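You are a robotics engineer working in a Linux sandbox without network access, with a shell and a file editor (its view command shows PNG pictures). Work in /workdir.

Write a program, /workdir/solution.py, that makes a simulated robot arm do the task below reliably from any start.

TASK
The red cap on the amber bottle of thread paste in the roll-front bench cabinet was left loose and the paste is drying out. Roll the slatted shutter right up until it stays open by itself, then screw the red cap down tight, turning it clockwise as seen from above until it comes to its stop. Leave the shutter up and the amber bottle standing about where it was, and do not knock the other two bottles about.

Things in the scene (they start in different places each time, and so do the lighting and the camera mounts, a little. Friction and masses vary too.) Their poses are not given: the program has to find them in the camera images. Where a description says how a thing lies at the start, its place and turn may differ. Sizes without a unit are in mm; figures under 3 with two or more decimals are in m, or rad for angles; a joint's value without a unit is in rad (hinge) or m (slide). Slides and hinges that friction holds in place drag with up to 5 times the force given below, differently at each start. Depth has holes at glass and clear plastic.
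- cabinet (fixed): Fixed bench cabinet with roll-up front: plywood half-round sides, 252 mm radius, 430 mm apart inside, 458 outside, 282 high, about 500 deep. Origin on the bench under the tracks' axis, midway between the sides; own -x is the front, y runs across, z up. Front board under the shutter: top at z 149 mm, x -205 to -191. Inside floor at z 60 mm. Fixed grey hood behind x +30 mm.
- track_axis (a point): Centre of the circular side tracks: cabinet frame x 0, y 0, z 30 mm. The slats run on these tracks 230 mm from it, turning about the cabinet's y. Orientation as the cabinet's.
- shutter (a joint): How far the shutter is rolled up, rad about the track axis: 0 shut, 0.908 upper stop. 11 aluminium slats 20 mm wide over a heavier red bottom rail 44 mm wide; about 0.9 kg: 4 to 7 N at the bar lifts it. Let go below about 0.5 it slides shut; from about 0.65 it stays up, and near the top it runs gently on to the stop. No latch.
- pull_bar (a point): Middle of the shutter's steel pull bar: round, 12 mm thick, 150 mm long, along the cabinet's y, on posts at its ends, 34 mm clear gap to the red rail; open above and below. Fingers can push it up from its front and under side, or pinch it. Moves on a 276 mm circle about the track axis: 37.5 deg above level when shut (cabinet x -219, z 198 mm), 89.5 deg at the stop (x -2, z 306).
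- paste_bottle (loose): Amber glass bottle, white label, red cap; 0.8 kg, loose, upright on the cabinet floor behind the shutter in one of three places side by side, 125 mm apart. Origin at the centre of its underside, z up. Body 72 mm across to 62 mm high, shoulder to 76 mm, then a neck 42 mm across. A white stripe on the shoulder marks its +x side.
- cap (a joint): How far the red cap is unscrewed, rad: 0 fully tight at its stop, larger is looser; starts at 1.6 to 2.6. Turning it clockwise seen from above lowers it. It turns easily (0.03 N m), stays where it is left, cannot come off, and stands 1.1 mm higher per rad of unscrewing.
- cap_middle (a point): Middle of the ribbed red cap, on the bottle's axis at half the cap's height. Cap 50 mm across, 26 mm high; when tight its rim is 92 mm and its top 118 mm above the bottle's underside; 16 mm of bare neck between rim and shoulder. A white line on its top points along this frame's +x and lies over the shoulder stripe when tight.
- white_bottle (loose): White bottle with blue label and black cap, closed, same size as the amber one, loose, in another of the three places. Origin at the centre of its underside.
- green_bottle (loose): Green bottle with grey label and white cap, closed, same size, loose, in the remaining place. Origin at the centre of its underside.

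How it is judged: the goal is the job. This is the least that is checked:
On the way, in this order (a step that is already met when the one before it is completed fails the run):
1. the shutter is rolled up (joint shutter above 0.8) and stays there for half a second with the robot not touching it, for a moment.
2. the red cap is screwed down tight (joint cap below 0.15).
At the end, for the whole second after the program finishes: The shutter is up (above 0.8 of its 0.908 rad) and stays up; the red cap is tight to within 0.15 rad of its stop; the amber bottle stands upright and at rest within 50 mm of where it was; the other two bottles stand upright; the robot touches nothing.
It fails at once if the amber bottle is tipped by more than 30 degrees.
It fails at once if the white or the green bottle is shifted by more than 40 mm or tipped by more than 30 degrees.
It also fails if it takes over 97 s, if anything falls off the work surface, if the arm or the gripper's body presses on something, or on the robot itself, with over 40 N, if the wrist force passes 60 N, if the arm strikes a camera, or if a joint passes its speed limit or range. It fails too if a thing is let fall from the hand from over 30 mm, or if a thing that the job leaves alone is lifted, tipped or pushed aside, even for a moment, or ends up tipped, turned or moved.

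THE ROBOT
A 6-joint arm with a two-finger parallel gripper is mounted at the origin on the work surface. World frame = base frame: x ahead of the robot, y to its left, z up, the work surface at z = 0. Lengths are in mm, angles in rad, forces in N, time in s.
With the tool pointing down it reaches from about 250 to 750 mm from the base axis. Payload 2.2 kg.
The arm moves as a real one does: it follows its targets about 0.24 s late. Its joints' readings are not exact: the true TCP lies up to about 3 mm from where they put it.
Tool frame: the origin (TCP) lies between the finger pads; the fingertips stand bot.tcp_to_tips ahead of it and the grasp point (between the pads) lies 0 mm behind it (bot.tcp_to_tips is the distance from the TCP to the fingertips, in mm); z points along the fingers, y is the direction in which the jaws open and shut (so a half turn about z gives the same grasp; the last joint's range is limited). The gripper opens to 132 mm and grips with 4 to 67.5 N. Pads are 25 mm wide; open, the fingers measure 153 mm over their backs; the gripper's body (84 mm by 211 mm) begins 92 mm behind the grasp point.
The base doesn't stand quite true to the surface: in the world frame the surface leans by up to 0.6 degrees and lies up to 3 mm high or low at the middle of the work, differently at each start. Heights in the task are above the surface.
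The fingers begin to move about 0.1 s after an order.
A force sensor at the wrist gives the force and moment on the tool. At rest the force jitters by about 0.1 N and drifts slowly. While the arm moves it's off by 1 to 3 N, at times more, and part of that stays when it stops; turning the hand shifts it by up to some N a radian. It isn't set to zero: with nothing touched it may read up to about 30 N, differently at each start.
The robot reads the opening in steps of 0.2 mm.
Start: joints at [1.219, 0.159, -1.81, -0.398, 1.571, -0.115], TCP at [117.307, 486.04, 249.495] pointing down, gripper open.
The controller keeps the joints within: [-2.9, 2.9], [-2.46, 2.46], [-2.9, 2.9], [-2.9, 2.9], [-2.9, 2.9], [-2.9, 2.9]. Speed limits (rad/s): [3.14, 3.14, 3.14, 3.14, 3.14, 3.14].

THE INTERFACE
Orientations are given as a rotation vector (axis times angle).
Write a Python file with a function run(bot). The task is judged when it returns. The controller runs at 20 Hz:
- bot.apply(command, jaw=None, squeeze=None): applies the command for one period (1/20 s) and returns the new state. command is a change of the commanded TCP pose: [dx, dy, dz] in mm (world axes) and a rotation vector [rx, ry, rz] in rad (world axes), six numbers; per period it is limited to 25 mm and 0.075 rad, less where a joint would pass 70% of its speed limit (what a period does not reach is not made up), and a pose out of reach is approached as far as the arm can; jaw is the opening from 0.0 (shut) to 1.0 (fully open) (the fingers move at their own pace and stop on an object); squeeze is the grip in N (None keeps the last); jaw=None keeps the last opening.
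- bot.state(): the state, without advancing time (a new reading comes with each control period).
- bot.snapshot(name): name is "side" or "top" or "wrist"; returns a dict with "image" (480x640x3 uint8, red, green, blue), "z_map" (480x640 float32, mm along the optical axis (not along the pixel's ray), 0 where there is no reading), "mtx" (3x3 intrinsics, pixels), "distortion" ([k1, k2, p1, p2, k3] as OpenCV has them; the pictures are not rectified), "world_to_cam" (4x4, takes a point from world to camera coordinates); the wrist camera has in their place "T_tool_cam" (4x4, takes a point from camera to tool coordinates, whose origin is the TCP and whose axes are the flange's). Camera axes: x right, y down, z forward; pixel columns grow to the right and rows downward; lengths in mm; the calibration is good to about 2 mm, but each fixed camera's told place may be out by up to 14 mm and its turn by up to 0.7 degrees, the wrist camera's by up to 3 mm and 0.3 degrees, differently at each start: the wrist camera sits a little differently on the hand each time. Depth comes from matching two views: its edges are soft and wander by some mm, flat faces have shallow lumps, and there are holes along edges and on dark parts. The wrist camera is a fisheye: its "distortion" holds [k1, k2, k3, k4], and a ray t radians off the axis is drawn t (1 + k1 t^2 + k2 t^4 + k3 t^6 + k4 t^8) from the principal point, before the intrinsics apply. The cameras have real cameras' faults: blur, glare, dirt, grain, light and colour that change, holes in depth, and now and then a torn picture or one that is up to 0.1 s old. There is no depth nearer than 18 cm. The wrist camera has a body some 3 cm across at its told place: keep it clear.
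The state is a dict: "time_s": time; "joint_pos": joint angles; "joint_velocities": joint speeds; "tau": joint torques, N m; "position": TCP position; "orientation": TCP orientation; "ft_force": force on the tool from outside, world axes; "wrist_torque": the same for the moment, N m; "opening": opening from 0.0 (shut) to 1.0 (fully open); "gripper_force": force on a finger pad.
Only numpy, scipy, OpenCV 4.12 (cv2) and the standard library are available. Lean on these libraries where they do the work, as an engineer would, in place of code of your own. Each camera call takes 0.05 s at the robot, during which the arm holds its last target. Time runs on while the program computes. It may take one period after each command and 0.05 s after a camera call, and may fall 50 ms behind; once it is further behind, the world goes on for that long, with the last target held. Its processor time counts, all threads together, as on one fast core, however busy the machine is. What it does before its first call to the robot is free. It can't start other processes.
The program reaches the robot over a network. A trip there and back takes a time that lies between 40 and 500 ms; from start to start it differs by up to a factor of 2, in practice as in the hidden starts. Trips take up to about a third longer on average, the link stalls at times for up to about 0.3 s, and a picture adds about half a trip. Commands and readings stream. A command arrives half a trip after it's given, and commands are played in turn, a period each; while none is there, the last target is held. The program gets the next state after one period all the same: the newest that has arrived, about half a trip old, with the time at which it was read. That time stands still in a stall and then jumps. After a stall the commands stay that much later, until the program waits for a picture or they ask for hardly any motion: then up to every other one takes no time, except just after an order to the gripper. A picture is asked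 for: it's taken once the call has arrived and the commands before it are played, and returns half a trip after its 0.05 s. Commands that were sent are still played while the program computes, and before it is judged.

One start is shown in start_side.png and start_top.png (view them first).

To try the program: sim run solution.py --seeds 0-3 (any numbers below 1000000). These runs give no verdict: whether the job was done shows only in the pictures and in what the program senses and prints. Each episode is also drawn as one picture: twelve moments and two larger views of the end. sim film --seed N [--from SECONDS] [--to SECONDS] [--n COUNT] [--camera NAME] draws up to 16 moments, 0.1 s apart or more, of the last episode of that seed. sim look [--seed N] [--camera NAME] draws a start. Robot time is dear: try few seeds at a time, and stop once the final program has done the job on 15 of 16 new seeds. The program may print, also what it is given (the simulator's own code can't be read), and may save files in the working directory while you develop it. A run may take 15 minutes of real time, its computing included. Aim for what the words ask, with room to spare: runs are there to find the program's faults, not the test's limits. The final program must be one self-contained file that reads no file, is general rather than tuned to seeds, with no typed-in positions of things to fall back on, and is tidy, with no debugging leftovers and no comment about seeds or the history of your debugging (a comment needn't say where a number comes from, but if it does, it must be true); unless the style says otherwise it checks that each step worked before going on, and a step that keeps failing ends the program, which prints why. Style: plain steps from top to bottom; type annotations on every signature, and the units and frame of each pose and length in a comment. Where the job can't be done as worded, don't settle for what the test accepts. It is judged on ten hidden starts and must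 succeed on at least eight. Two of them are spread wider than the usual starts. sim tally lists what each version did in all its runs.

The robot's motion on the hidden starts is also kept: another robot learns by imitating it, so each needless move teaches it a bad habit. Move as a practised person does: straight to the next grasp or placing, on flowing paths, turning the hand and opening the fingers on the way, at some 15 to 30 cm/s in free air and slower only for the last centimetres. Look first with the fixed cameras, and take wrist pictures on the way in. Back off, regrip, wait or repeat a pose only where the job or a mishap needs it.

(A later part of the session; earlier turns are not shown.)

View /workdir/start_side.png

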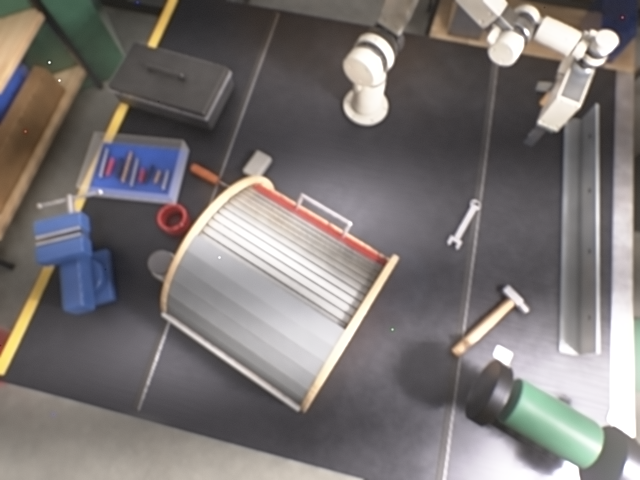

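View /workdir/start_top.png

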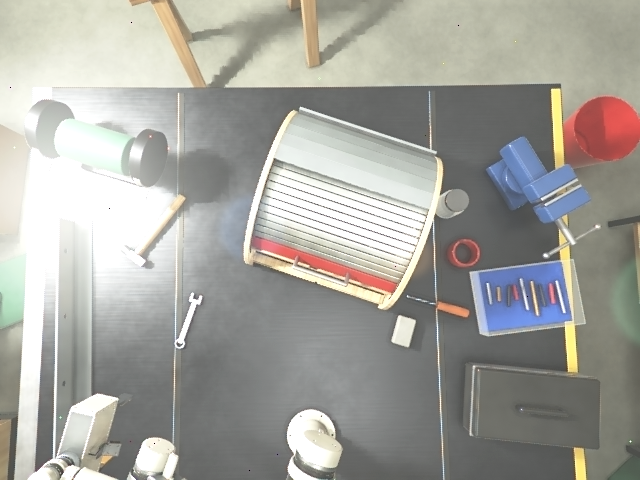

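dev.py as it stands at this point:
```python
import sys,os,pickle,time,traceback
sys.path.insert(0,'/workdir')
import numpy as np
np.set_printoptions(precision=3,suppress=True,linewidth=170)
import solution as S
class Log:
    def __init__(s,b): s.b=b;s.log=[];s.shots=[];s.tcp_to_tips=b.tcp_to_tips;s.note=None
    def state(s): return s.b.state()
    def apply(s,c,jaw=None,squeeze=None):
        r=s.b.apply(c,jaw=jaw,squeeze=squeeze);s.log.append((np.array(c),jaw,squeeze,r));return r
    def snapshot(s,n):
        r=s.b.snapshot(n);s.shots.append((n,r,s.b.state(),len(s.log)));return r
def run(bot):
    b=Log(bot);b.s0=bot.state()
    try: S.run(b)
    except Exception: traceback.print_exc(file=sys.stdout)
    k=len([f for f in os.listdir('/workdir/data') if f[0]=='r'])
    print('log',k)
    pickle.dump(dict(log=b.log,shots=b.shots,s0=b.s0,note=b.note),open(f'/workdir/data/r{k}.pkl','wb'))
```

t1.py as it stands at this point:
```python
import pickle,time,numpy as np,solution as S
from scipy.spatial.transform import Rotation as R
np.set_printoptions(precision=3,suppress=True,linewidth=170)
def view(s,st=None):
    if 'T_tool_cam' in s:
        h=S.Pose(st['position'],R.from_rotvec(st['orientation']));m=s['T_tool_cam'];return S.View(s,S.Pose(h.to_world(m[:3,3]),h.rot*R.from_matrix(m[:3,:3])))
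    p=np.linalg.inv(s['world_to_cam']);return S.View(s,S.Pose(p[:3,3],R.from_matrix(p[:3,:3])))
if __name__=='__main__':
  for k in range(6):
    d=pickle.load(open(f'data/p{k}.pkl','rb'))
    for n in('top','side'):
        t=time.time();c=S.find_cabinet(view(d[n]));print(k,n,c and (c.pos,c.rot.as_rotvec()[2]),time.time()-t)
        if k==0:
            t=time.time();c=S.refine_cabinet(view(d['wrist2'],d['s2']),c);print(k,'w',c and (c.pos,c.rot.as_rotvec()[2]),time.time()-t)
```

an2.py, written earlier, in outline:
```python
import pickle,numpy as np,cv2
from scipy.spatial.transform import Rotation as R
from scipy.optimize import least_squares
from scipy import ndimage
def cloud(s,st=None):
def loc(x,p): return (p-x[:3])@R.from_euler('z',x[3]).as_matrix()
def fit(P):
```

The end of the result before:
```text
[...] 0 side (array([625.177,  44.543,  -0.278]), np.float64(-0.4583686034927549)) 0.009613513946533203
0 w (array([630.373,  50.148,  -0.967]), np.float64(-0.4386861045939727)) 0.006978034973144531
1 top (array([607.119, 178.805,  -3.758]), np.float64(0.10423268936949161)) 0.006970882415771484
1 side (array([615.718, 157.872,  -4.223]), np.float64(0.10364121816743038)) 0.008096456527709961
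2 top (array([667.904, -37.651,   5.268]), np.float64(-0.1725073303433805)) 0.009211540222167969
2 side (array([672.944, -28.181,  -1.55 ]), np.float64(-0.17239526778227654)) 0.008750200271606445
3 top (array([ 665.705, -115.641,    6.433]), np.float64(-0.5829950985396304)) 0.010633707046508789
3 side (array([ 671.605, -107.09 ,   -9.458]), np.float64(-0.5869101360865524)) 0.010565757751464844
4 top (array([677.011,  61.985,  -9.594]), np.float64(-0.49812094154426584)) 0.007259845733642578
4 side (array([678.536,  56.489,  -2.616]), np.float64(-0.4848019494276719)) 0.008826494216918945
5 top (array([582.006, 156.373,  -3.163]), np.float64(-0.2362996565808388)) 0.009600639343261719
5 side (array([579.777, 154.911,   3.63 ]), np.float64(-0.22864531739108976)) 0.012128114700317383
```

```bash
cd /workdir; sim run dev.py --seeds 0-1; cat > show.py <<'E'
import pickle,sys,numpy as np,cv2
rows=[]
for k in sys.argv[1:]:
    d=pickle.load(open(f'data/r{k}.pkl','rb'))
    ims=[s[1]['image'][...,::-1] for s in d['shots'][1:]][:4]
    rows.append(np.hstack(ims+[ims[0]*0]*(4-len(ims))))
cv2.imwrite('m.png',np.vstack(rows))
E
python3 show.py 0 1
```

View /workdir/m.png

```text
seed 0: ran (8.99 s)
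  peaks (forces smoothed over 0.04 s; joint_speed as a share of its limit): {'wrist_N': 25.86, 'joint_speed': 0.28}
  printed:
    [642.408  43.291   6.2  ] [-0.    -0.    -0.467] [631.324  48.305   0.816] [-0.    -0.    -0.433]
    log 1
seed 1: ran (5.53 s)
  peaks (forces smoothed over 0.04 s; joint_speed as a share of its limit): {'wrist_N': 33.43, 'joint_speed': 0.33}
  printed:
    [607.119 178.805  -3.758] [0.    0.    0.104] [613.195 167.964  -2.511] [0.    0.    0.123]
    Traceback (most recent call last):
      File "/workdir/dev.py", line 15, in run
        try: S.run(b)
             ~~~~~^^^
      File "/workdir/solution.py", line 258, in run
        roll_up_shutter(arm, cabinet)
        ~~~~~~~~~~~~~~~^^^^^^^^^^^^^^
      File "/workdir/solution.py", line 248, in roll_up_shutter
        arm.follow(path)
        ~~~~~~~~~~^^^^^^
      File "/workdir/solution.py", line 125, in follow
        raise StepFailed("the hand ran into something")
    solution.StepFailed: the hand ran into something
    log 0
seed 0 drawn, picture: /workdir/pics/film_8_0.png
seed 1 drawn, picture: /workdir/pics/film_8_1.png
2 run
```

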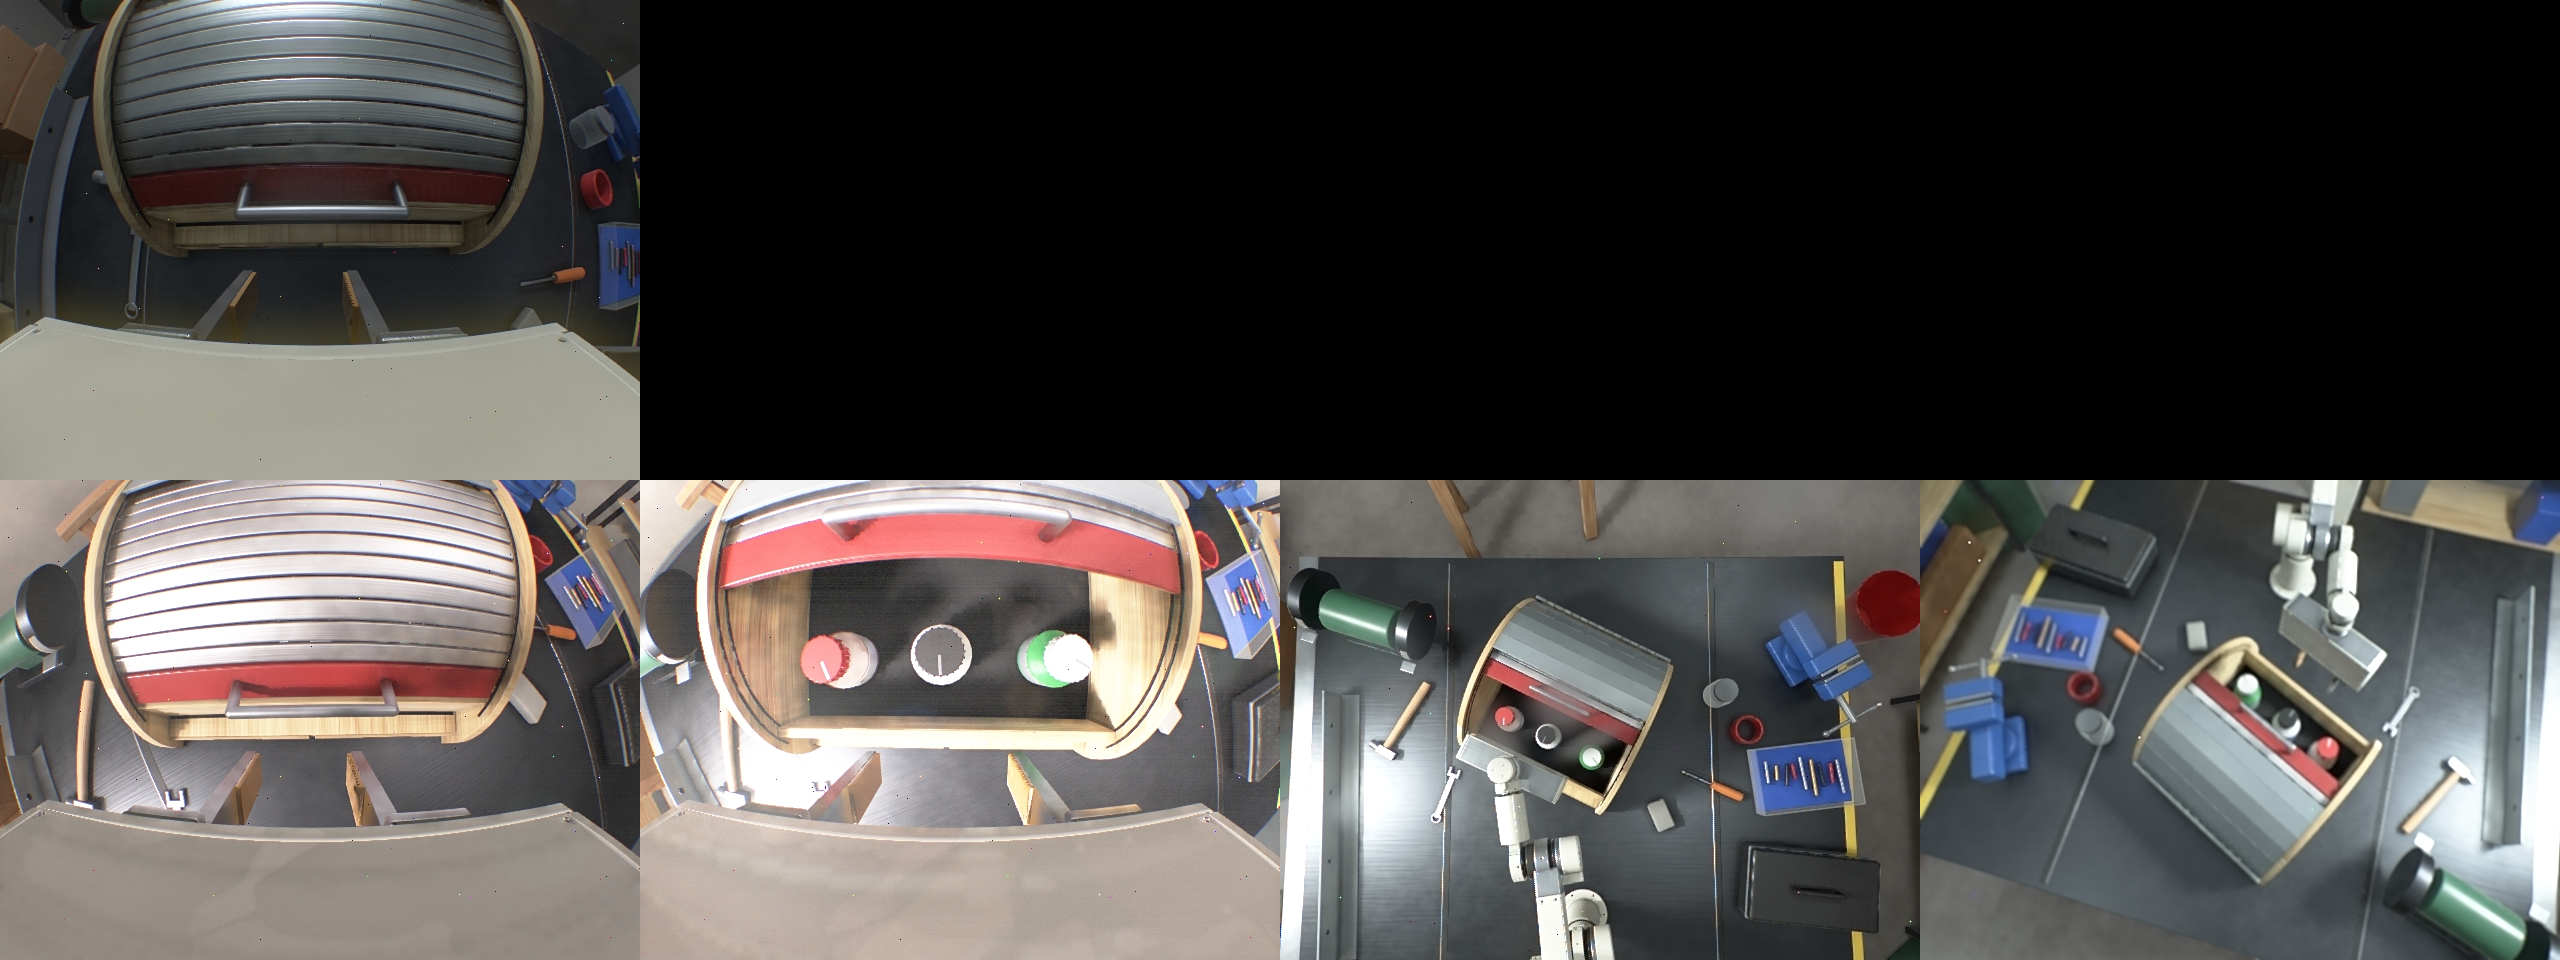

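```bash
cd /workdir; cat > tr.py <<'E'
import pickle,sys,numpy as np,solution as S
from scipy.spatial.transform import Rotation as R
np.set_printoptions(precision=2,suppress=True,linewidth=190)
d=pickle.load(open(f'data/r{sys.argv[1]}.pkl','rb'));c=d['note'];a=int(sys.argv[2]);b=int(sys.argv[3]);st=int(sys.argv[4])
p=d['s0']['position']+np.cumsum([l[0][:3] for l in d['log']],0)
r=R.from_rotvec(d['s0']['orientation']);yc=[]
yaw=lambda r:(c.rot.inv()*r).as_euler('ZYX')[0]
for l in d['log']: r=R.from_rotvec(l[0][3:])*r;yc.append(yaw(r))
print('shots',[(s[0],s[3],s[2]['time_s']) for s in d['shots']])
s0=d['log'][a][3]
for i in range(a,min(b,len(p)),st):
    s=d['log'][i][3]
    print(i,'%.2f'%s['time_s'],c.to_local(p[i]).round(1),c.to_local(s['position']).round(1),'y %.2f %.2f'%(yc[i],yaw(R.from_rotvec(s['orientation']))),'F',c.rot.inv().apply(s['ft_force']-s0['ft_force']).round(1),'M',c.rot.inv().apply(s['wrist_torque']-s0['wrist_torque'])[:2],'%.3f'%(s['wrist_torque']-s0['wrist_torque'])[2],'o %.1f g %.1f'%(s['opening']*132,s['gripper_force']),'q3 %.2f q6 %.2f'%tuple(s['joint_pos'][[2,5]]))
E
python3 tr.py 0 45 200 1; python3 tr.py 1 50 200 2
cat > an3.py <<'E'
import pickle,numpy as np,cv2,solution as S
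from t1 import view
from an2 import plot
d=pickle.load(open('data/r1.pkl','rb'));c=d['note'];n,s,st,_=d['shots'][2]
q=c.to_local(view(s,st).cloud(1).reshape(-1,3));col=s['image'].reshape(-1,3)
m=abs(q[:,1])<160;m2=(q[:,0]>-180)&(q[:,0]<-50)
big=cv2.resize(s['image'][130:230,140:470,::-1],None,fx=3.87,fy=3.87,interpolation=cv2.INTER_CUBIC)
z=s['z_map'][130:230,140:470];zz=cv2.applyColorMap(np.clip((z-270)/160*255,0,255).astype('u1'),cv2.COLORMAP_TURBO); zz[z==0]=0
r=np.zeros((1400,1280,3),'u1');r[:big.shape[0],:big.shape[1]]=big;r[400:400+big.shape[0],:big.shape[1]]=cv2.resize(zz,big.shape[1::-1],interpolation=0)
cv2.imwrite('m.png',np.hstack([np.vstack([plot(q[m],col[m],(0,2)),plot(q[m2],col[m2],(1,2))]),r]))
for y in(-125,0,125):
    k=(abs(q[:,1]-y)<45)&(q[:,2]>172)&(q[:,2]<190)&(q[:,0]<-50);print(q[k].mean(0))
E
python3 an3.py
```

View /workdir/m.png

```text
shots [('top', 0, 0.1417), ('wrist', 44, 2.5667)]
45 2.65 [-279.2   15.9  260.4] [-279.6   17.4  265.3] y -0.02 -0.02 F [0. 0. 0.] M [0. 0.] 0.000 o 60.0 g 0.0 q3 -2.39 q6 0.19
46 2.71 [-278.7   15.2  256.2] [-279.6   17.3  265.3] y -0.02 -0.02 F [-0.  -0.2 -0.1] M [-0.01 -0.01] 0.000 o 60.0 g 0.0 q3 -2.39 q6 0.19
47 2.77 [-277.9   14.2  250.4] [-279.5   17.2  265.3] y -0.02 -0.02 F [-0.1 -0.  -0.1] M [-0.01  0.01] 0.002 o 60.0 g 0.0 q3 -2.39 q6 0.19
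48 2.82 [-276.9   12.8  242.9] [-279.4   17.1  265.3] y -0.02 -0.02 F [-0.2 -0.1  0.1] M [-0.01 -0.01] -0.007 o 60.0 g 0.0 q3 -2.39 q6 0.19
49 2.86 [-275.7   11.2  233.9] [-279.2   16.9  265.2] y -0.02 -0.02 F [-0.1  0.1  0.1] M [-0.01  0.01] -0.001 o 60.0 g 0.0 q3 -2.39 q6 0.19
50 2.91 [-274.3    9.5  224.2] [-278.8   16.7  264.2] y -0.02 -0.02 F [-0.4 -0.2  0.6] M [-0.02  0.  ] 0.016 o 60.0 g 0.0 q3 -2.40 q6 0.19
51 2.96 [-272.9    7.8  214.6] [-278.3   16.3  261.9] y -0.02 -0.02 F [-1.  -0.3  0.8] M [-0.01  0.  ] -0.006 o 60.0 g 0.0 q3 -2.40 q6 0.19
52 3.01 [-271.3    6.2  205. ] [-277.7   15.7  258.2] y -0.01 -0.02 F [-0.7  0.1  0.5] M [-0.  0.] 0.011 o 60.0 g 0.0 q3 -2.41 q6 0.19
53 3.07 [-269.4    4.5  195.5] [-276.6   14.7  252.2] y -0.01 -0.02 F [-0.6 -0.2  0.4] M [-0.01 -0.01] -0.002 o 60.0 g 0.0 q3 -2.43 q6 0.18
54 3.12 [-266.8    2.9  186.2] [-275.5   13.6  245.8] y -0.01 -0.02 F [ 0.5 -0.7  0.8] M [-0.02 -0.  ] 0.007 o 60.0 g 0.0 q3 -2.44 q6 0.18
55 3.17 [-263.2    1.6  178.6] [-274.2   12.3  238.4] y -0.01 -0.02 F [-0.1 -0.1  0.6] M [-0.   -0.01] 0.001 o 60.0 g 0.0 q3 -2.46 q6 0.17
56 3.21 [-258.2    0.6  174.3] [-273.1   11.2  231.6] y -0.00 -0.02 F [ 0.8 -0.6 -1.4] M [-0.01  0.  ] -0.003 o 60.0 g 0.0 q3 -2.48 q6 0.17
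57 3.25 [-253.1    0.2  173.7] [-271.8   10.   224.4] y -0.00 -0.02 F [ 0.4  0.6 -0.7] M [-0.01  0.  ] -0.005 o 60.0 g 0.0 q3 -2.50 q6 0.16
58 3.32 [-249.6    0.1  174.4] [-269.5    8.   212.6] y -0.00 -0.01 F [-0.4 -0.2 -0.7] M [-0.02  0.02] -0.007 o 60.0 g 0.0 q3 -2.52 q6 0.15
59 3.37 [-246.3    0.   175.5] [-267.5    6.5  203.8] y -0.00 -0.01 F [-1.  -0.5 -1.1] M [-0.03  0.03] -0.001 o 60.0 g 0.0 q3 -2.54 q6 0.15
60 3.42 [-243.1    0.   176.8] [-265.1    5.   195.8] y -0.00 -0.01 F [ 0.8 -0.4  0.1] M [-0.03  0.04] 0.009 o 60.0 g 0.0 q3 -2.56 q6 0.14
61 3.46 [-240.     0.   178.3] [-262.9    4.   190.3] y -0.00 -0.01 F [-0.2 -0.4 -0.5] M [-0.03  0.03] -0.018 o 60.0 g 0.0 q3 -2.56 q6 0.13
62 3.51 [-236.9    0.   179.9] [-259.8    2.9  185.4] y -0.00 -0.01 F [-0.9 -0.3 -0.7] M [-0.02  0.02] 0.002 o 60.0 g 0.0 q3 -2.56 q6 0.13
63 3.57 [-233.9    0.   181.6] [-256.6    2.   181.3] y -0.00 -0.01 F [-0.2 -0.4 -1.2] M [-0.04 -0.04] 0.003 o 60.0 g 0.0 q3 -2.56 q6 0.12
64 3.62 [-231.8   -0.   184.3] [-255.     1.2  178.2] y 0.00 -0.00 F [-0.1 -0.7 -1.7] M [-0.02  0.06] -0.003 o 60.0 g 0.0 q3 -2.56 q6 0.12
65 3.66 [-229.7   -0.   187. ] [-253.2    0.8  176.8] y 0.00 -0.00 F [-0.6 -0.4 -1.7] M [-0.02  0.07] -0.006 o 60.0 g 0.0 q3 -2.56 q6 0.11
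66 3.71 [-227.3    0.   190.1] [-249.6    0.6  177. ] y 0.00 -0.00 F [-0.1 -0.4 -0.9] M [-0.03  0.01] 0.000 o 60.0 g 0.0 q3 -2.55 q6 0.11
67 3.77 [-224.1    0.   194. ] [-244.3    0.6  179.1] y 0.00 -0.00 F [ 0.4  0.  -1. ] M [-0.02  0.01] -0.009 o 60.0 g 0.0 q3 -2.54 q6 0.11
68 3.82 [-219.7    0.   199.3] [-239.7    0.6  181.8] y 0.00 -0.00 F [ 1.  -0.4  0. ] M [-0.02 -0.06] 0.004 o 60.0 g 0.0 q3 -2.53 q6 0.10
69 3.85 [-214.3    0.   205.4] [-237.4    0.6  183.2] y 0.00 -0.00 F [ 0.7 -0.1 -0.5] M [-0.02 -0.03] 0.005 o 60.0 g 0.0 q3 -2.52 q6 0.10
70 3.92 [-208.5    0.   211.5] [-233.8    0.6  185.4] y 0.00 -0.00 F [-0.6  0.  -0.7] M [-0.02  0.01] -0.008 o 60.0 g 0.0 q3 -2.50 q6 0.10
71 3.97 [-202.6    0.   217.5] [-231.4    0.5  187. ] y 0.00 -0.00 F [-0.5 -0.1 -1.5] M [-0.02  0.01] 0.003 o 60.0 g 0.0 q3 -2.49 q6 0.10
72 4.02 [-196.5    0.   223.2] [-229.8    0.5  187.6] y 0.00 -0.00 F [-24.1   0.7  10.2] M [-0.25  4.29] -0.898 o 60.0 g 10.4 q3 -2.48 q6 0.10
73 4.06 [-190.2    0.   228.8] [-228.9    0.5  188.1] y 0.00 -0.00 F [-30.2   0.3  12. ] M [-0.45  5.4 ] -1.054 o 60.0 g 12.8 q3 -2.47 q6 0.10
74 4.12 [-183.8    0.   234.2] [-225.6    0.4  191.4] y 0.00 -0.00 F [-31.8  -1.1  14.5] M [-0.66  5.7 ] -1.140 o 60.0 g 13.6 q3 -2.45 q6 0.10
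shots [('top', 0, 0.15), ('wrist', 50, 2.8667), ('wrist', 134, 7.2667), ('top', 134, 7.4583), ('side', 134, 7.65)]
50 2.92 [-262.8    9.2  268.6] [-263.6    9.7  271.1] y -0.03 -0.03 F [0. 0. 0.] M [0. 0.] 0.000 o 60.0 g 0.0 q3 -2.14 q6 0.83
52 3.02 [-263.1    8.6  262.6] [-263.2    9.8  271.2] y -0.03 -0.03 F [-0.2 -0.4  0.3] M [0.02 0.02] 0.004 o 60.0 g 0.0 q3 -2.14 q6 0.83
54 3.12 [-263.7    7.3  248.9] [-262.7   10.1  271.3] y -0.03 -0.03 F [-0.1 -0.1 -0.2] M [-0.02  0.03] 0.001 o 60.0 g 0.0 q3 -2.14 q6 0.83
56 3.22 [-264.5    5.5  229.7] [-261.1   11.6  271.7] y -0.03 -0.04 F [ 0.1 -0.3  1.7] M [ 0.02 -0.03] 0.006 o 60.0 g 0.0 q3 -2.14 q6 0.83
58 3.31 [-265.     3.7  209.9] [-261.1   11.2  265.6] y -0.03 -0.04 F [ 0.8 -0.4  0.8] M [-0.    0.01] 0.000 o 60.0 g 0.0 q3 -2.16 q6 0.83
60 3.42 [-264.2    1.9  190.2] [-261.9    9.9  252.1] y -0.02 -0.03 F [-1.  -0.8  1.3] M [-0.01  0.01] -0.012 o 60.0 g 0.0 q3 -2.20 q6 0.83
62 3.52 [-259.1    0.5  175.6] [-262.1    8.7  236.4] y -0.01 -0.03 F [ 0.2  0.6 -0.1] M [-0.01  0.  ] 0.009 o 60.0 g 0.0 q3 -2.24 q6 0.82
64 3.61 [-250.5    0.1  174.2] [-262.1    7.5  219.9] y -0.00 -0.03 F [-0.6  0.4 -1.2] M [-0.01  0.04] -0.016 o 60.0 g 0.0 q3 -2.28 q6 0.82
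66 3.72 [-243.9    0.   176.4] [-260.7    5.5  200.5] y -0.00 -0.02 F [-0.7 -0.6 -0.4] M [-0.01  0.07] 0.006 o 60.0 g 0.0 q3 -2.32 q6 0.80
68 3.82 [-237.7    0.   179.5] [-256.9    3.6  187.6] y -0.00 -0.01 F [ 0.5  0.3 -0.9] M [-0.02  0.05] -0.000 o 60.0 g 0.0 q3 -2.35 q6 0.78
70 3.92 [-232.3    0.   183.6] [-251.2    2.6  182. ] y -0.00 -0.01 F [ 0.3  0.7 -0.5] M [ 0.04 -0.03] 0.003 o 60.0 g 0.0 q3 -2.35 q6 0.77
72 4.02 [-227.9    0.   189.4] [-246.8    0.3  178.8] y -0.00 -0.00 F [-1.   0.3 -0.1] M [-0.02  0.04] -0.015 o 60.0 g 0.0 q3 -2.35 q6 0.75
74 4.11 [-220.8    0.   198.1] [-241.7   -0.3  179.6] y -0.00 -0.00 F [ 0.1 -0.2 -0.5] M [-0.04  0.04] -0.006 o 60.0 g 0.0 q3 -2.34 q6 0.74
76 4.22 [-209.6    0.   210.4] [-234.4    0.8  184.7] y -0.00 -0.00 F [ 0.3 -0.2  0.7] M [ 0.01 -0.  ] -0.013 o 60.0 g 0.0 q3 -2.32 q6 0.73
78 4.32 [-197.6    0.   222.2] [-230.9    0.7  186.4] y -0.00 0.00 F [-17.1  -1.    3.4] M [-0.44  3.24] -0.742 o 60.0 g 7.6 q3 -2.30 q6 0.72
80 4.42 [-184.9    0.   233.3] [-226.2    0.7  191.8] y -0.00 0.00 F [-26.6  -3.6   9.2] M [-1.14  4.55] -1.244 o 60.0 g 10.8 q3 -2.28 q6 0.70
82 4.52 [-171.5    0.   243.6] [-215.8    1.5  202.8] y -0.00 0.01 F [-19.5  -2.1   6.5] M [-0.78  3.46] -0.927 o 60.0 g 8.3 q3 -2.24 q6 0.69
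84 4.62 [-157.6    0.   253.1] [-203.6    2.   214.6] y -0.00 0.00 F [-16.2  -2.1   6.5] M [-0.67  2.88] -0.789 o 60.0 g 7.0 q3 -2.19 q6 0.67
86 4.72 [-143.1    0.   261.7] [-190.7    2.1  226.2] y -0.00 0.00 F [-10.7  -1.2   2. ] M [-0.24  2.  ] -0.478 o 60.0 g 4.8 q3 -2.15 q6 0.65
88 4.82 [-128.1    0.   269.5] [-177.5    1.6  238.2] y -0.00 0.00 F [-3.9  0.4 -4.9] M [0.28 1.11] -0.132 o 60.0 g 2.5 q3 -2.10 q6 0.63
90 4.92 [-112.6    0.   276.3] [-163.6    1.2  248.7] y -0.00 0.00 F [-3.7  0.1 -4. ] M [0.14 1.08] -0.145 o 60.0 g 2.4 q3 -2.05 q6 0.62
92 5.02 [-96.8   0.  282.2] [-149.1    0.9  257.8] y -0.00 0.00 F [-3.5 -1.4 -3.5] M [-0.12  1.08] -0.249 o 60.0 g 2.4 q3 -2.00 q6 0.60
94 5.12 [-80.6   0.  287.1] [-134.1    0.6  266.1] y -0.00 0.00 F [-5.1 -2.4 -3.3] M [-0.33  1.02] -0.305 o 60.0 g 2.3 q3 -1.95 q6 0.58
96 5.22 [-64.2   0.  291. ] [-118.7    0.3  273.4] y -0.00 0.00 F [-2.7 -3.1 -2.3] M [-0.46  0.95] -0.339 o 60.0 g 2.1 q3 -1.90 q6 0.56
98 5.30 [-50.9   0.  293.4] [-105.5    0.3  278.9] y -0.00 0.00 F [-2.9 -2.7 -2.7] M [-0.42  0.9 ] -0.301 o 60.0 g 2.0 q3 -1.86 q6 0.55
100 5.42 [-43.2   0.  294.4] [-86.8   0.3 285.4] y -0.00 -0.00 F [-4.  -1.6 -3.2] M [-0.38  0.82] -0.279 o 60.0 g 1.8 q3 -1.80 q6 0.53
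102 5.51 [-36.3   0.  295.2] [-72.5   0.4 289.4] y -0.00 -0.00 F [-2.5 -2.3 -1.5] M [-0.24  0.64] -0.209 o 60.0 g 1.5 q3 -1.75 q6 0.51
104 5.62 [-30.    0.  295.8] [-58.5   0.4 292.7] y -0.00 -0.00 F [-2.4 -0.5 -1.6] M [-0.11  0.52] -0.141 o 60.0 g 1.2 q3 -1.71 q6 0.50
106 5.71 [-26.6   0.  296. ] [-49.3   0.3 294.4] y -0.00 -0.00 F [-1.1 -1.2 -1.2] M [-0.1   0.48] -0.116 o 60.0 g 1.1 q3 -1.68 q6 0.49
108 5.81 [-30.    0.  295.9] [-40.8   0.3 295.7] y 0.00 -0.00 F [-1.1 -0.6 -1.1] M [-0.09  0.41] -0.109 o 60.0 g 0.9 q3 -1.65 q6 0.49
110 5.91 [-40.1   0.  295.5] [-34.2   0.4 296.6] y -0.00 -0.00 F [-0.5 -0.7 -0.7] M [-0.1   0.27] -0.100 o 60.0 g 0.7 q3 -1.63 q6 0.48
112 6.02 [-57.    0.  294.9] [-30.8   0.8 297.3] y -0.00 -0.00 F [-0.3  0.8  0.1] M [0.11 0.08] 0.017 o 77.5 g 0.3 q3 -1.62 q6 0.48
114 6.11 [-80.8   0.  294. ] [-31.1   0.6 297. ] y 0.00 -0.00 F [0.4 1.  0.4] M [ 0.06 -0.07] 0.020 o 88.2 g 0.0 q3 -1.62 q6 0.48
116 6.22 [-108.3    0.   293. ] [-38.   -1.5 295.3] y -0.00 -0.00 F [ 1.4 -1.5  0.4] M [-0.04 -0.12] -0.010 o 89.9 g 0.0 q3 -1.64 q6 0.48
118 6.32 [-135.8    0.   292. ] [-54.3  -1.9 294.1] y -0.00 -0.00 F [-0.4 -1.3  0.5] M [-0.  -0.1] -0.002 o 90.1 g 0.0 q3 -1.66 q6 0.50
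120 6.40 [-159.5    0.   291.1] [-71.5  -1.3 294. ] y -0.00 -0.00 F [-0.1  0.1 -1.2] M [ 0.   -0.15] -0.021 o 90.1 g 0.0 q3 -1.68 q6 0.51
122 6.51 [-176.4    0.   290.5] [-97.1  -0.7 293.6] y -0.00 -0.00 F [-1.5 -1.4 -1.4] M [ 0.   -0.25] -0.055 o 90.1 g 0.0 q3 -1.69 q6 0.52
124 6.62 [-186.5    0.   290.1] [-123.6   -0.4  293.1] y -0.00 -0.00 F [-0.3  0.2 -1.3] M [-0.01 -0.34] -0.075 o 90.1 g 0.0 q3 -1.70 q6 0.54
126 6.72 [-190.    0.  290.] [-145.8   -0.3  292.7] y -0.00 -0.00 F [ 1.  -0.2 -0.6] M [-0.   -0.41] -0.085 o 90.1 g 0.0 q3 -1.72 q6 0.55
128 6.82 [-190.    0.  290.] [-163.6   -0.4  292.2] y -0.00 -0.00 F [ 0.2 -0.2 -2. ] M [-0.01 -0.46] -0.109 o 90.1 g 0.0 q3 -1.74 q6 0.57
130 6.92 [-190.    0.  290.] [-176.3   -0.2  291.7] y -0.00 -0.00 F [-1.4 -0.2 -1.3] M [ 0.   -0.47] -0.090 o 90.1 g 0.0 q3 -1.75 q6 0.58
132 7.02 [-190.    0.  290.] [-183.4    0.1  291.4] y -0.00 -0.00 F [-0.4 -0.  -1.8] M [-0.01 -0.51] -0.110 o 90.1 g 0.0 q3 -1.76 q6 0.58
[-108.935 -128.994  177.712]
[-107.422    7.421  179.611]
[-109.263  129.598  182.821]
```

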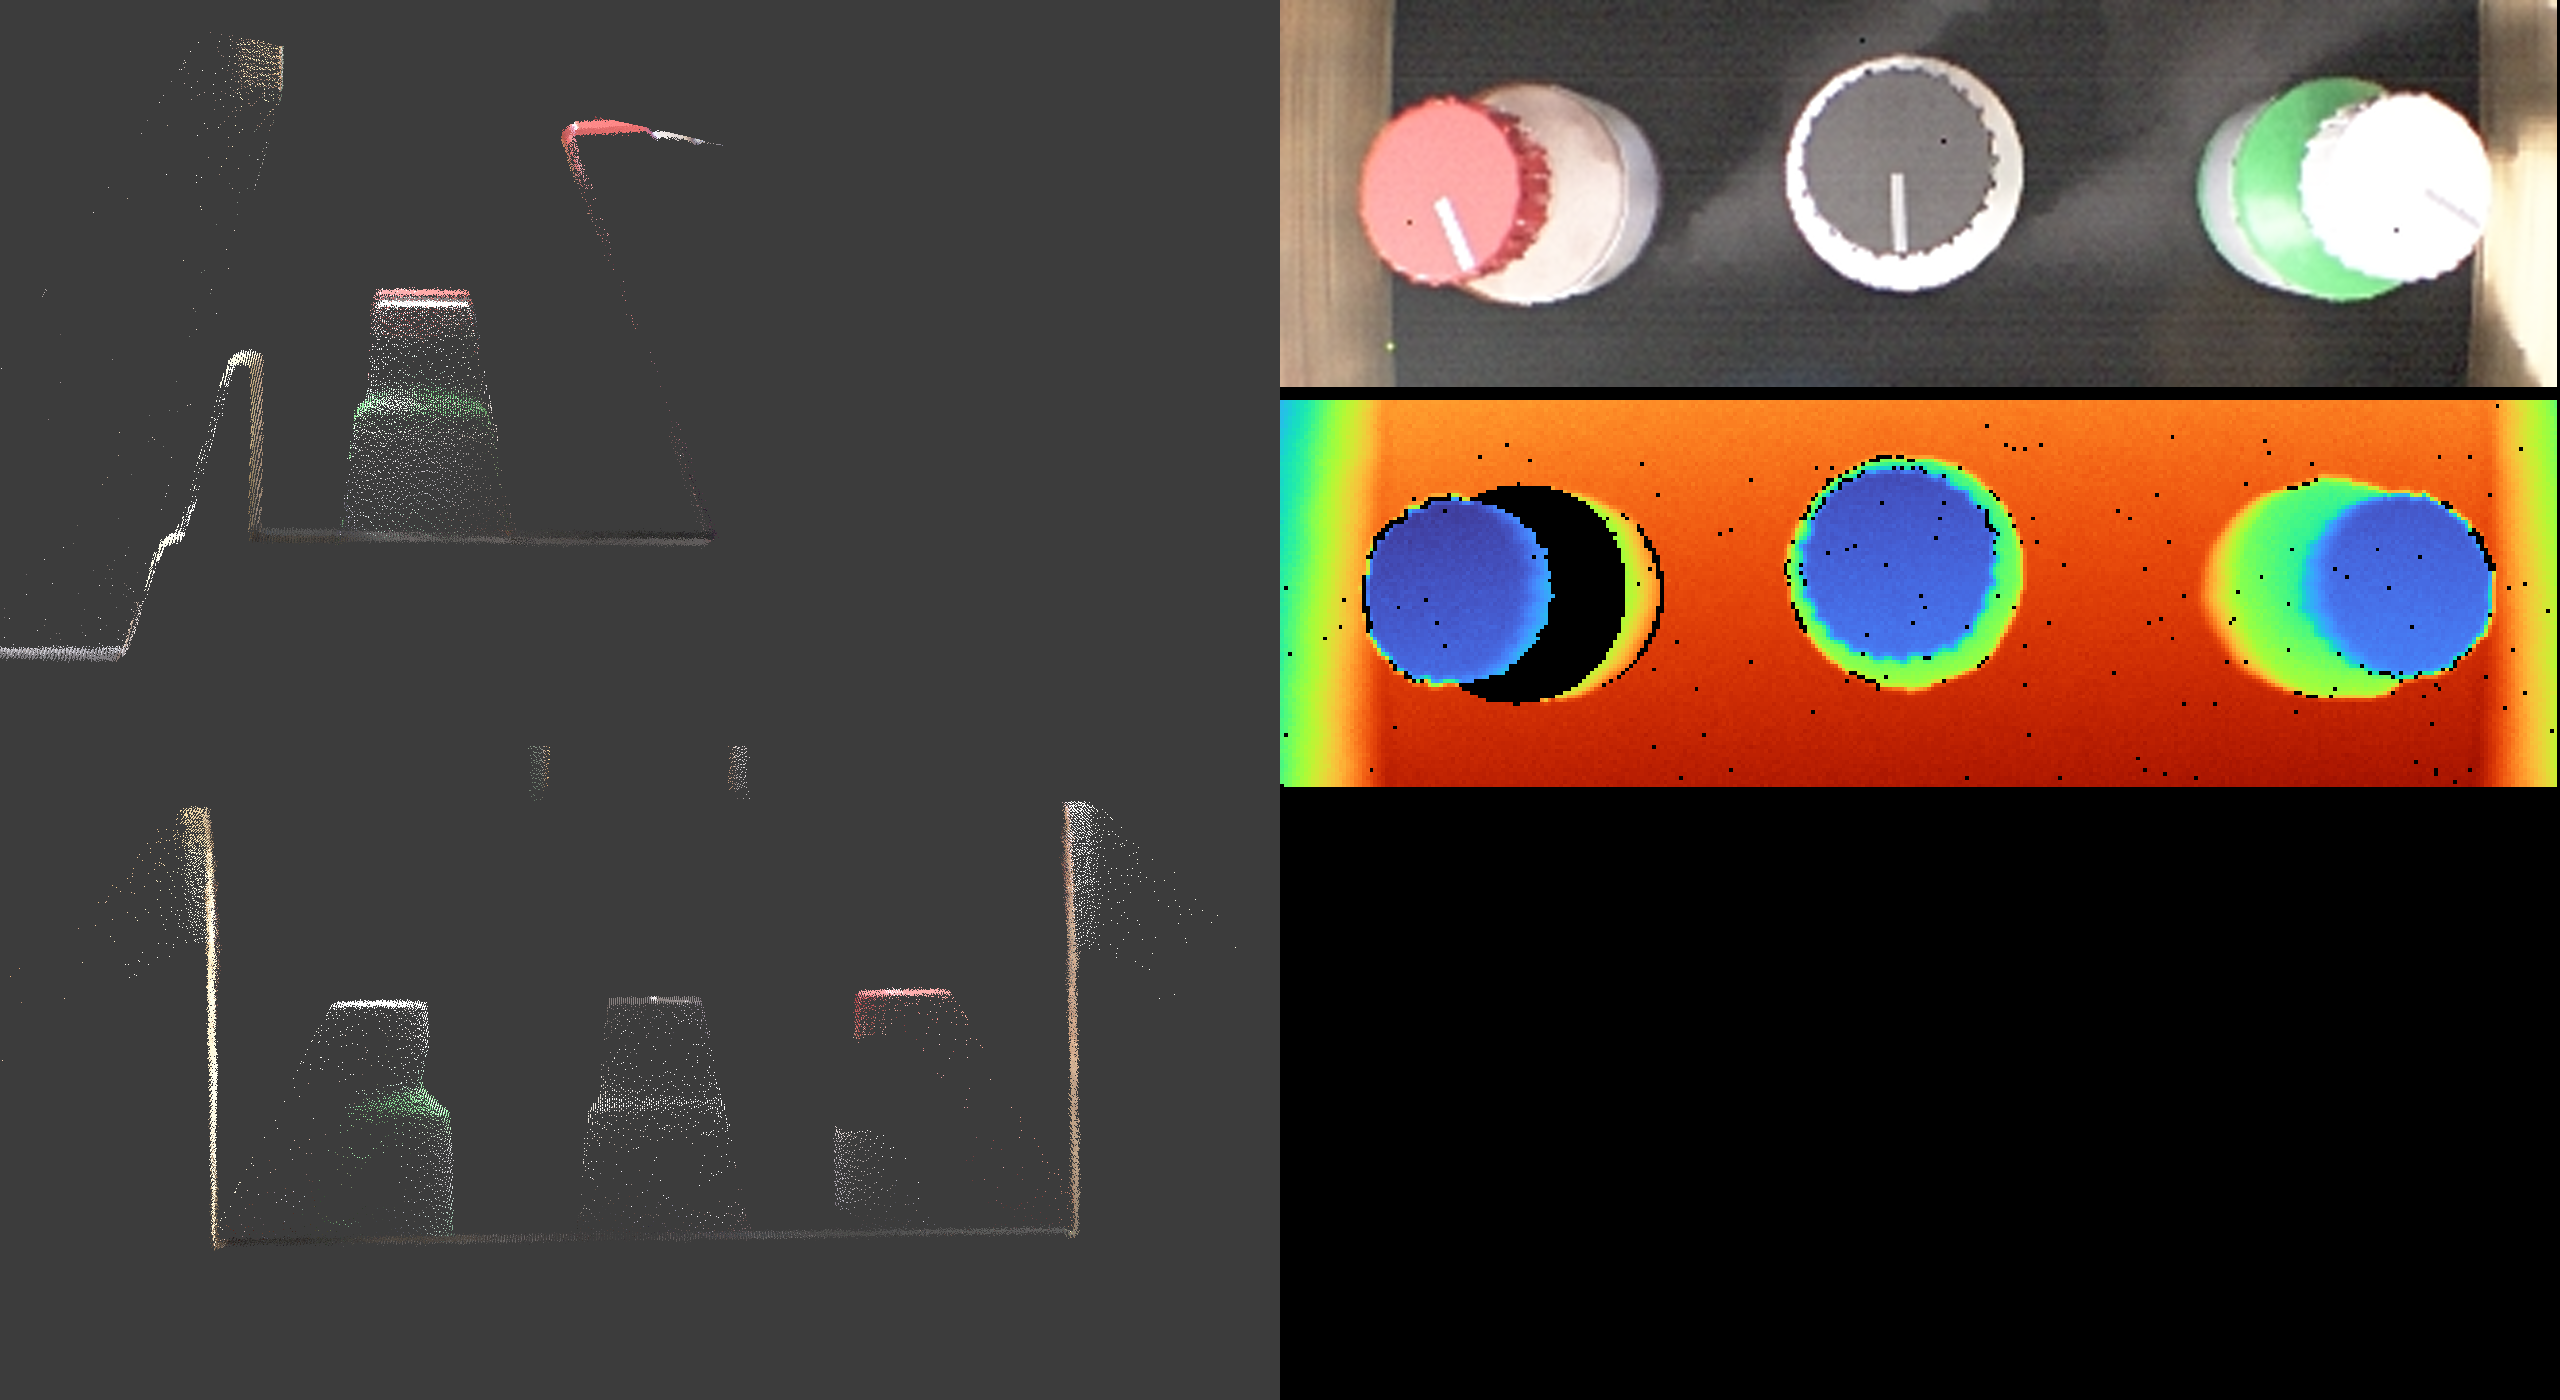

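```bash
cd /workdir; cat > clr.py <<'E'
import numpy as np
from scipy.spatial.transform import Rotation as R
def box(p,c,h):
    d=np.abs(p-c)-h;return np.linalg.norm(np.maximum(d,0),axis=-1)+np.minimum(d.max(-1),0)
a=np.radians(np.arange(20,160,1.))
wall=np.vstack([np.c_[-r*np.cos(a),np.full_like(a,y),30+r*np.sin(a)] for y in(-229,-215,215,229) for r in (252,230)])
ys=np.arange(-215,216,5.)
bar=np.vstack([np.c_[np.full(33,-2+6*np.cos(t)),np.linspace(-81,81,33),np.full(33,306+6*np.sin(t))] for t in np.arange(0,6.28,.78)]+[np.c_[np.full(9,-8),np.full(9,y),np.linspace(266,306,9)] for y in(-78,-66,66,78)])
rail=np.vstack([np.c_[np.full_like(ys,x),ys,np.full_like(ys,z)] for x,z in((-25,266),(-25,253),(-10,266),(5,266),(30,280),(-191,149),(-205,149))])
O=np.vstack([wall,bar,rail])
def clear(tcp,yaw,lean):
    q=(O-tcp)@R.from_euler('ZYX',[yaw,-lean,np.pi]).as_matrix()
    return min(box(q,[0,0,-135],[42,105.5,43]).min(),box(q,[0,0,-40],[14,55,52]).min(),box(q,[60,9,-190],[30,20,20]).min())
Y=np.arange(-2.6,2.6,.04)
for xy in((-108,0),(-98,0),(-108,125),(-100,133),(-116,117)):
  for z in(172,177):
    out=[]
    for lean in(0,.2,.3,.4,.5,.6,.7,.8,1.):
        ok=np.array([clear(np.r_[xy,z],y,lean)>8 for y in Y]);e=np.flatnonzero(np.diff(np.r_[0,ok,0])).reshape(-1,2)
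        if len(e): i=np.argmax(e[:,1]-e[:,0]);out.append('%.1f:[%.2f %.2f]'%(lean,Y[e[i,0]],Y[e[i,1]-1]))
    print(xy,z,' '.join(out))
E
python3 clr.py
```

```text
(-108, 0) 172 0.0:[-0.32 0.32] 0.2:[-0.56 0.56] 0.3:[-0.68 0.68] 0.4:[-0.80 0.80] 0.5:[-0.88 0.88] 0.6:[-0.96 0.96] 0.7:[-1.00 1.00] 0.8:[-1.04 1.04] 1.0:[-1.16 1.16]
(-108, 0) 177 0.0:[-0.32 0.32] 0.2:[-0.72 0.72] 0.3:[-0.84 0.84] 0.4:[-0.92 0.92] 0.5:[-0.96 0.96] 0.6:[-1.00 1.00] 0.7:[-1.04 1.04] 0.8:[-1.08 1.08] 1.0:[-1.16 1.16]
(-98, 0) 172 0.0:[-0.20 0.20] 0.2:[-0.44 0.44] 0.3:[-0.56 0.56] 0.4:[-0.68 0.68] 0.5:[-0.76 0.76] 0.6:[-0.84 0.84] 0.7:[-0.88 0.88] 0.8:[-0.92 0.92] 1.0:[-1.04 1.04]
(-98, 0) 177 0.0:[-0.24 0.24] 0.2:[-0.56 0.56] 0.3:[-0.72 0.72] 0.4:[-0.76 0.76] 0.5:[-0.84 0.84] 0.6:[-0.88 0.88] 0.7:[-0.92 0.92] 0.8:[-0.96 0.96] 1.0:[-1.04 1.04]
(-108, 125) 172 0.2:[0.16 0.56] 0.3:[0.00 0.68] 0.4:[-0.08 0.80] 0.5:[-0.16 0.88] 0.6:[-0.16 0.96] 0.7:[-0.12 1.00] 0.8:[-0.08 1.04] 1.0:[0.00 1.16]
(-108, 125) 177 0.2:[0.04 0.72] 0.3:[-0.12 0.84] 0.4:[-0.20 0.92] 0.5:[-0.24 0.96] 0.6:[-0.24 1.00] 0.7:[-0.20 1.04] 0.8:[-0.16 1.08] 1.0:[-0.04 1.16]
(-100, 133) 172 0.2:[0.28 0.44] 0.3:[0.12 0.60] 0.4:[-0.04 0.68] 0.5:[-0.08 0.80] 0.6:[-0.08 0.84] 0.7:[-0.08 0.92] 0.8:[0.00 0.96] 1.0:[0.12 1.08]
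(-100, 133) 177 0.2:[0.12 0.60] 0.3:[-0.04 0.72] 0.4:[-0.16 0.80] 0.5:[-0.16 0.88] 0.6:[-0.16 0.92] 0.7:[-0.12 0.96] 0.8:[-0.08 0.96] 1.0:[0.08 1.08]
(-116, 117) 172 0.0:[0.44 0.44] 0.2:[0.08 0.68] 0.3:[-0.08 0.80] 0.4:[-0.20 0.92] 0.5:[-0.20 1.00] 0.6:[-0.24 1.08] 0.7:[-0.20 1.12] 0.8:[-0.16 1.16] 1.0:[-0.04 1.24]
(-116, 117) 177 0.0:[0.32 0.44] 0.2:[-0.04 0.84] 0.3:[-0.20 0.96] 0.4:[-0.28 1.04] 0.5:[-0.28 1.08] 0.6:[-0.28 1.12] 0.7:[-0.28 1.16] 0.8:[-0.20 1.16] 1.0:[-0.08 1.24]
```

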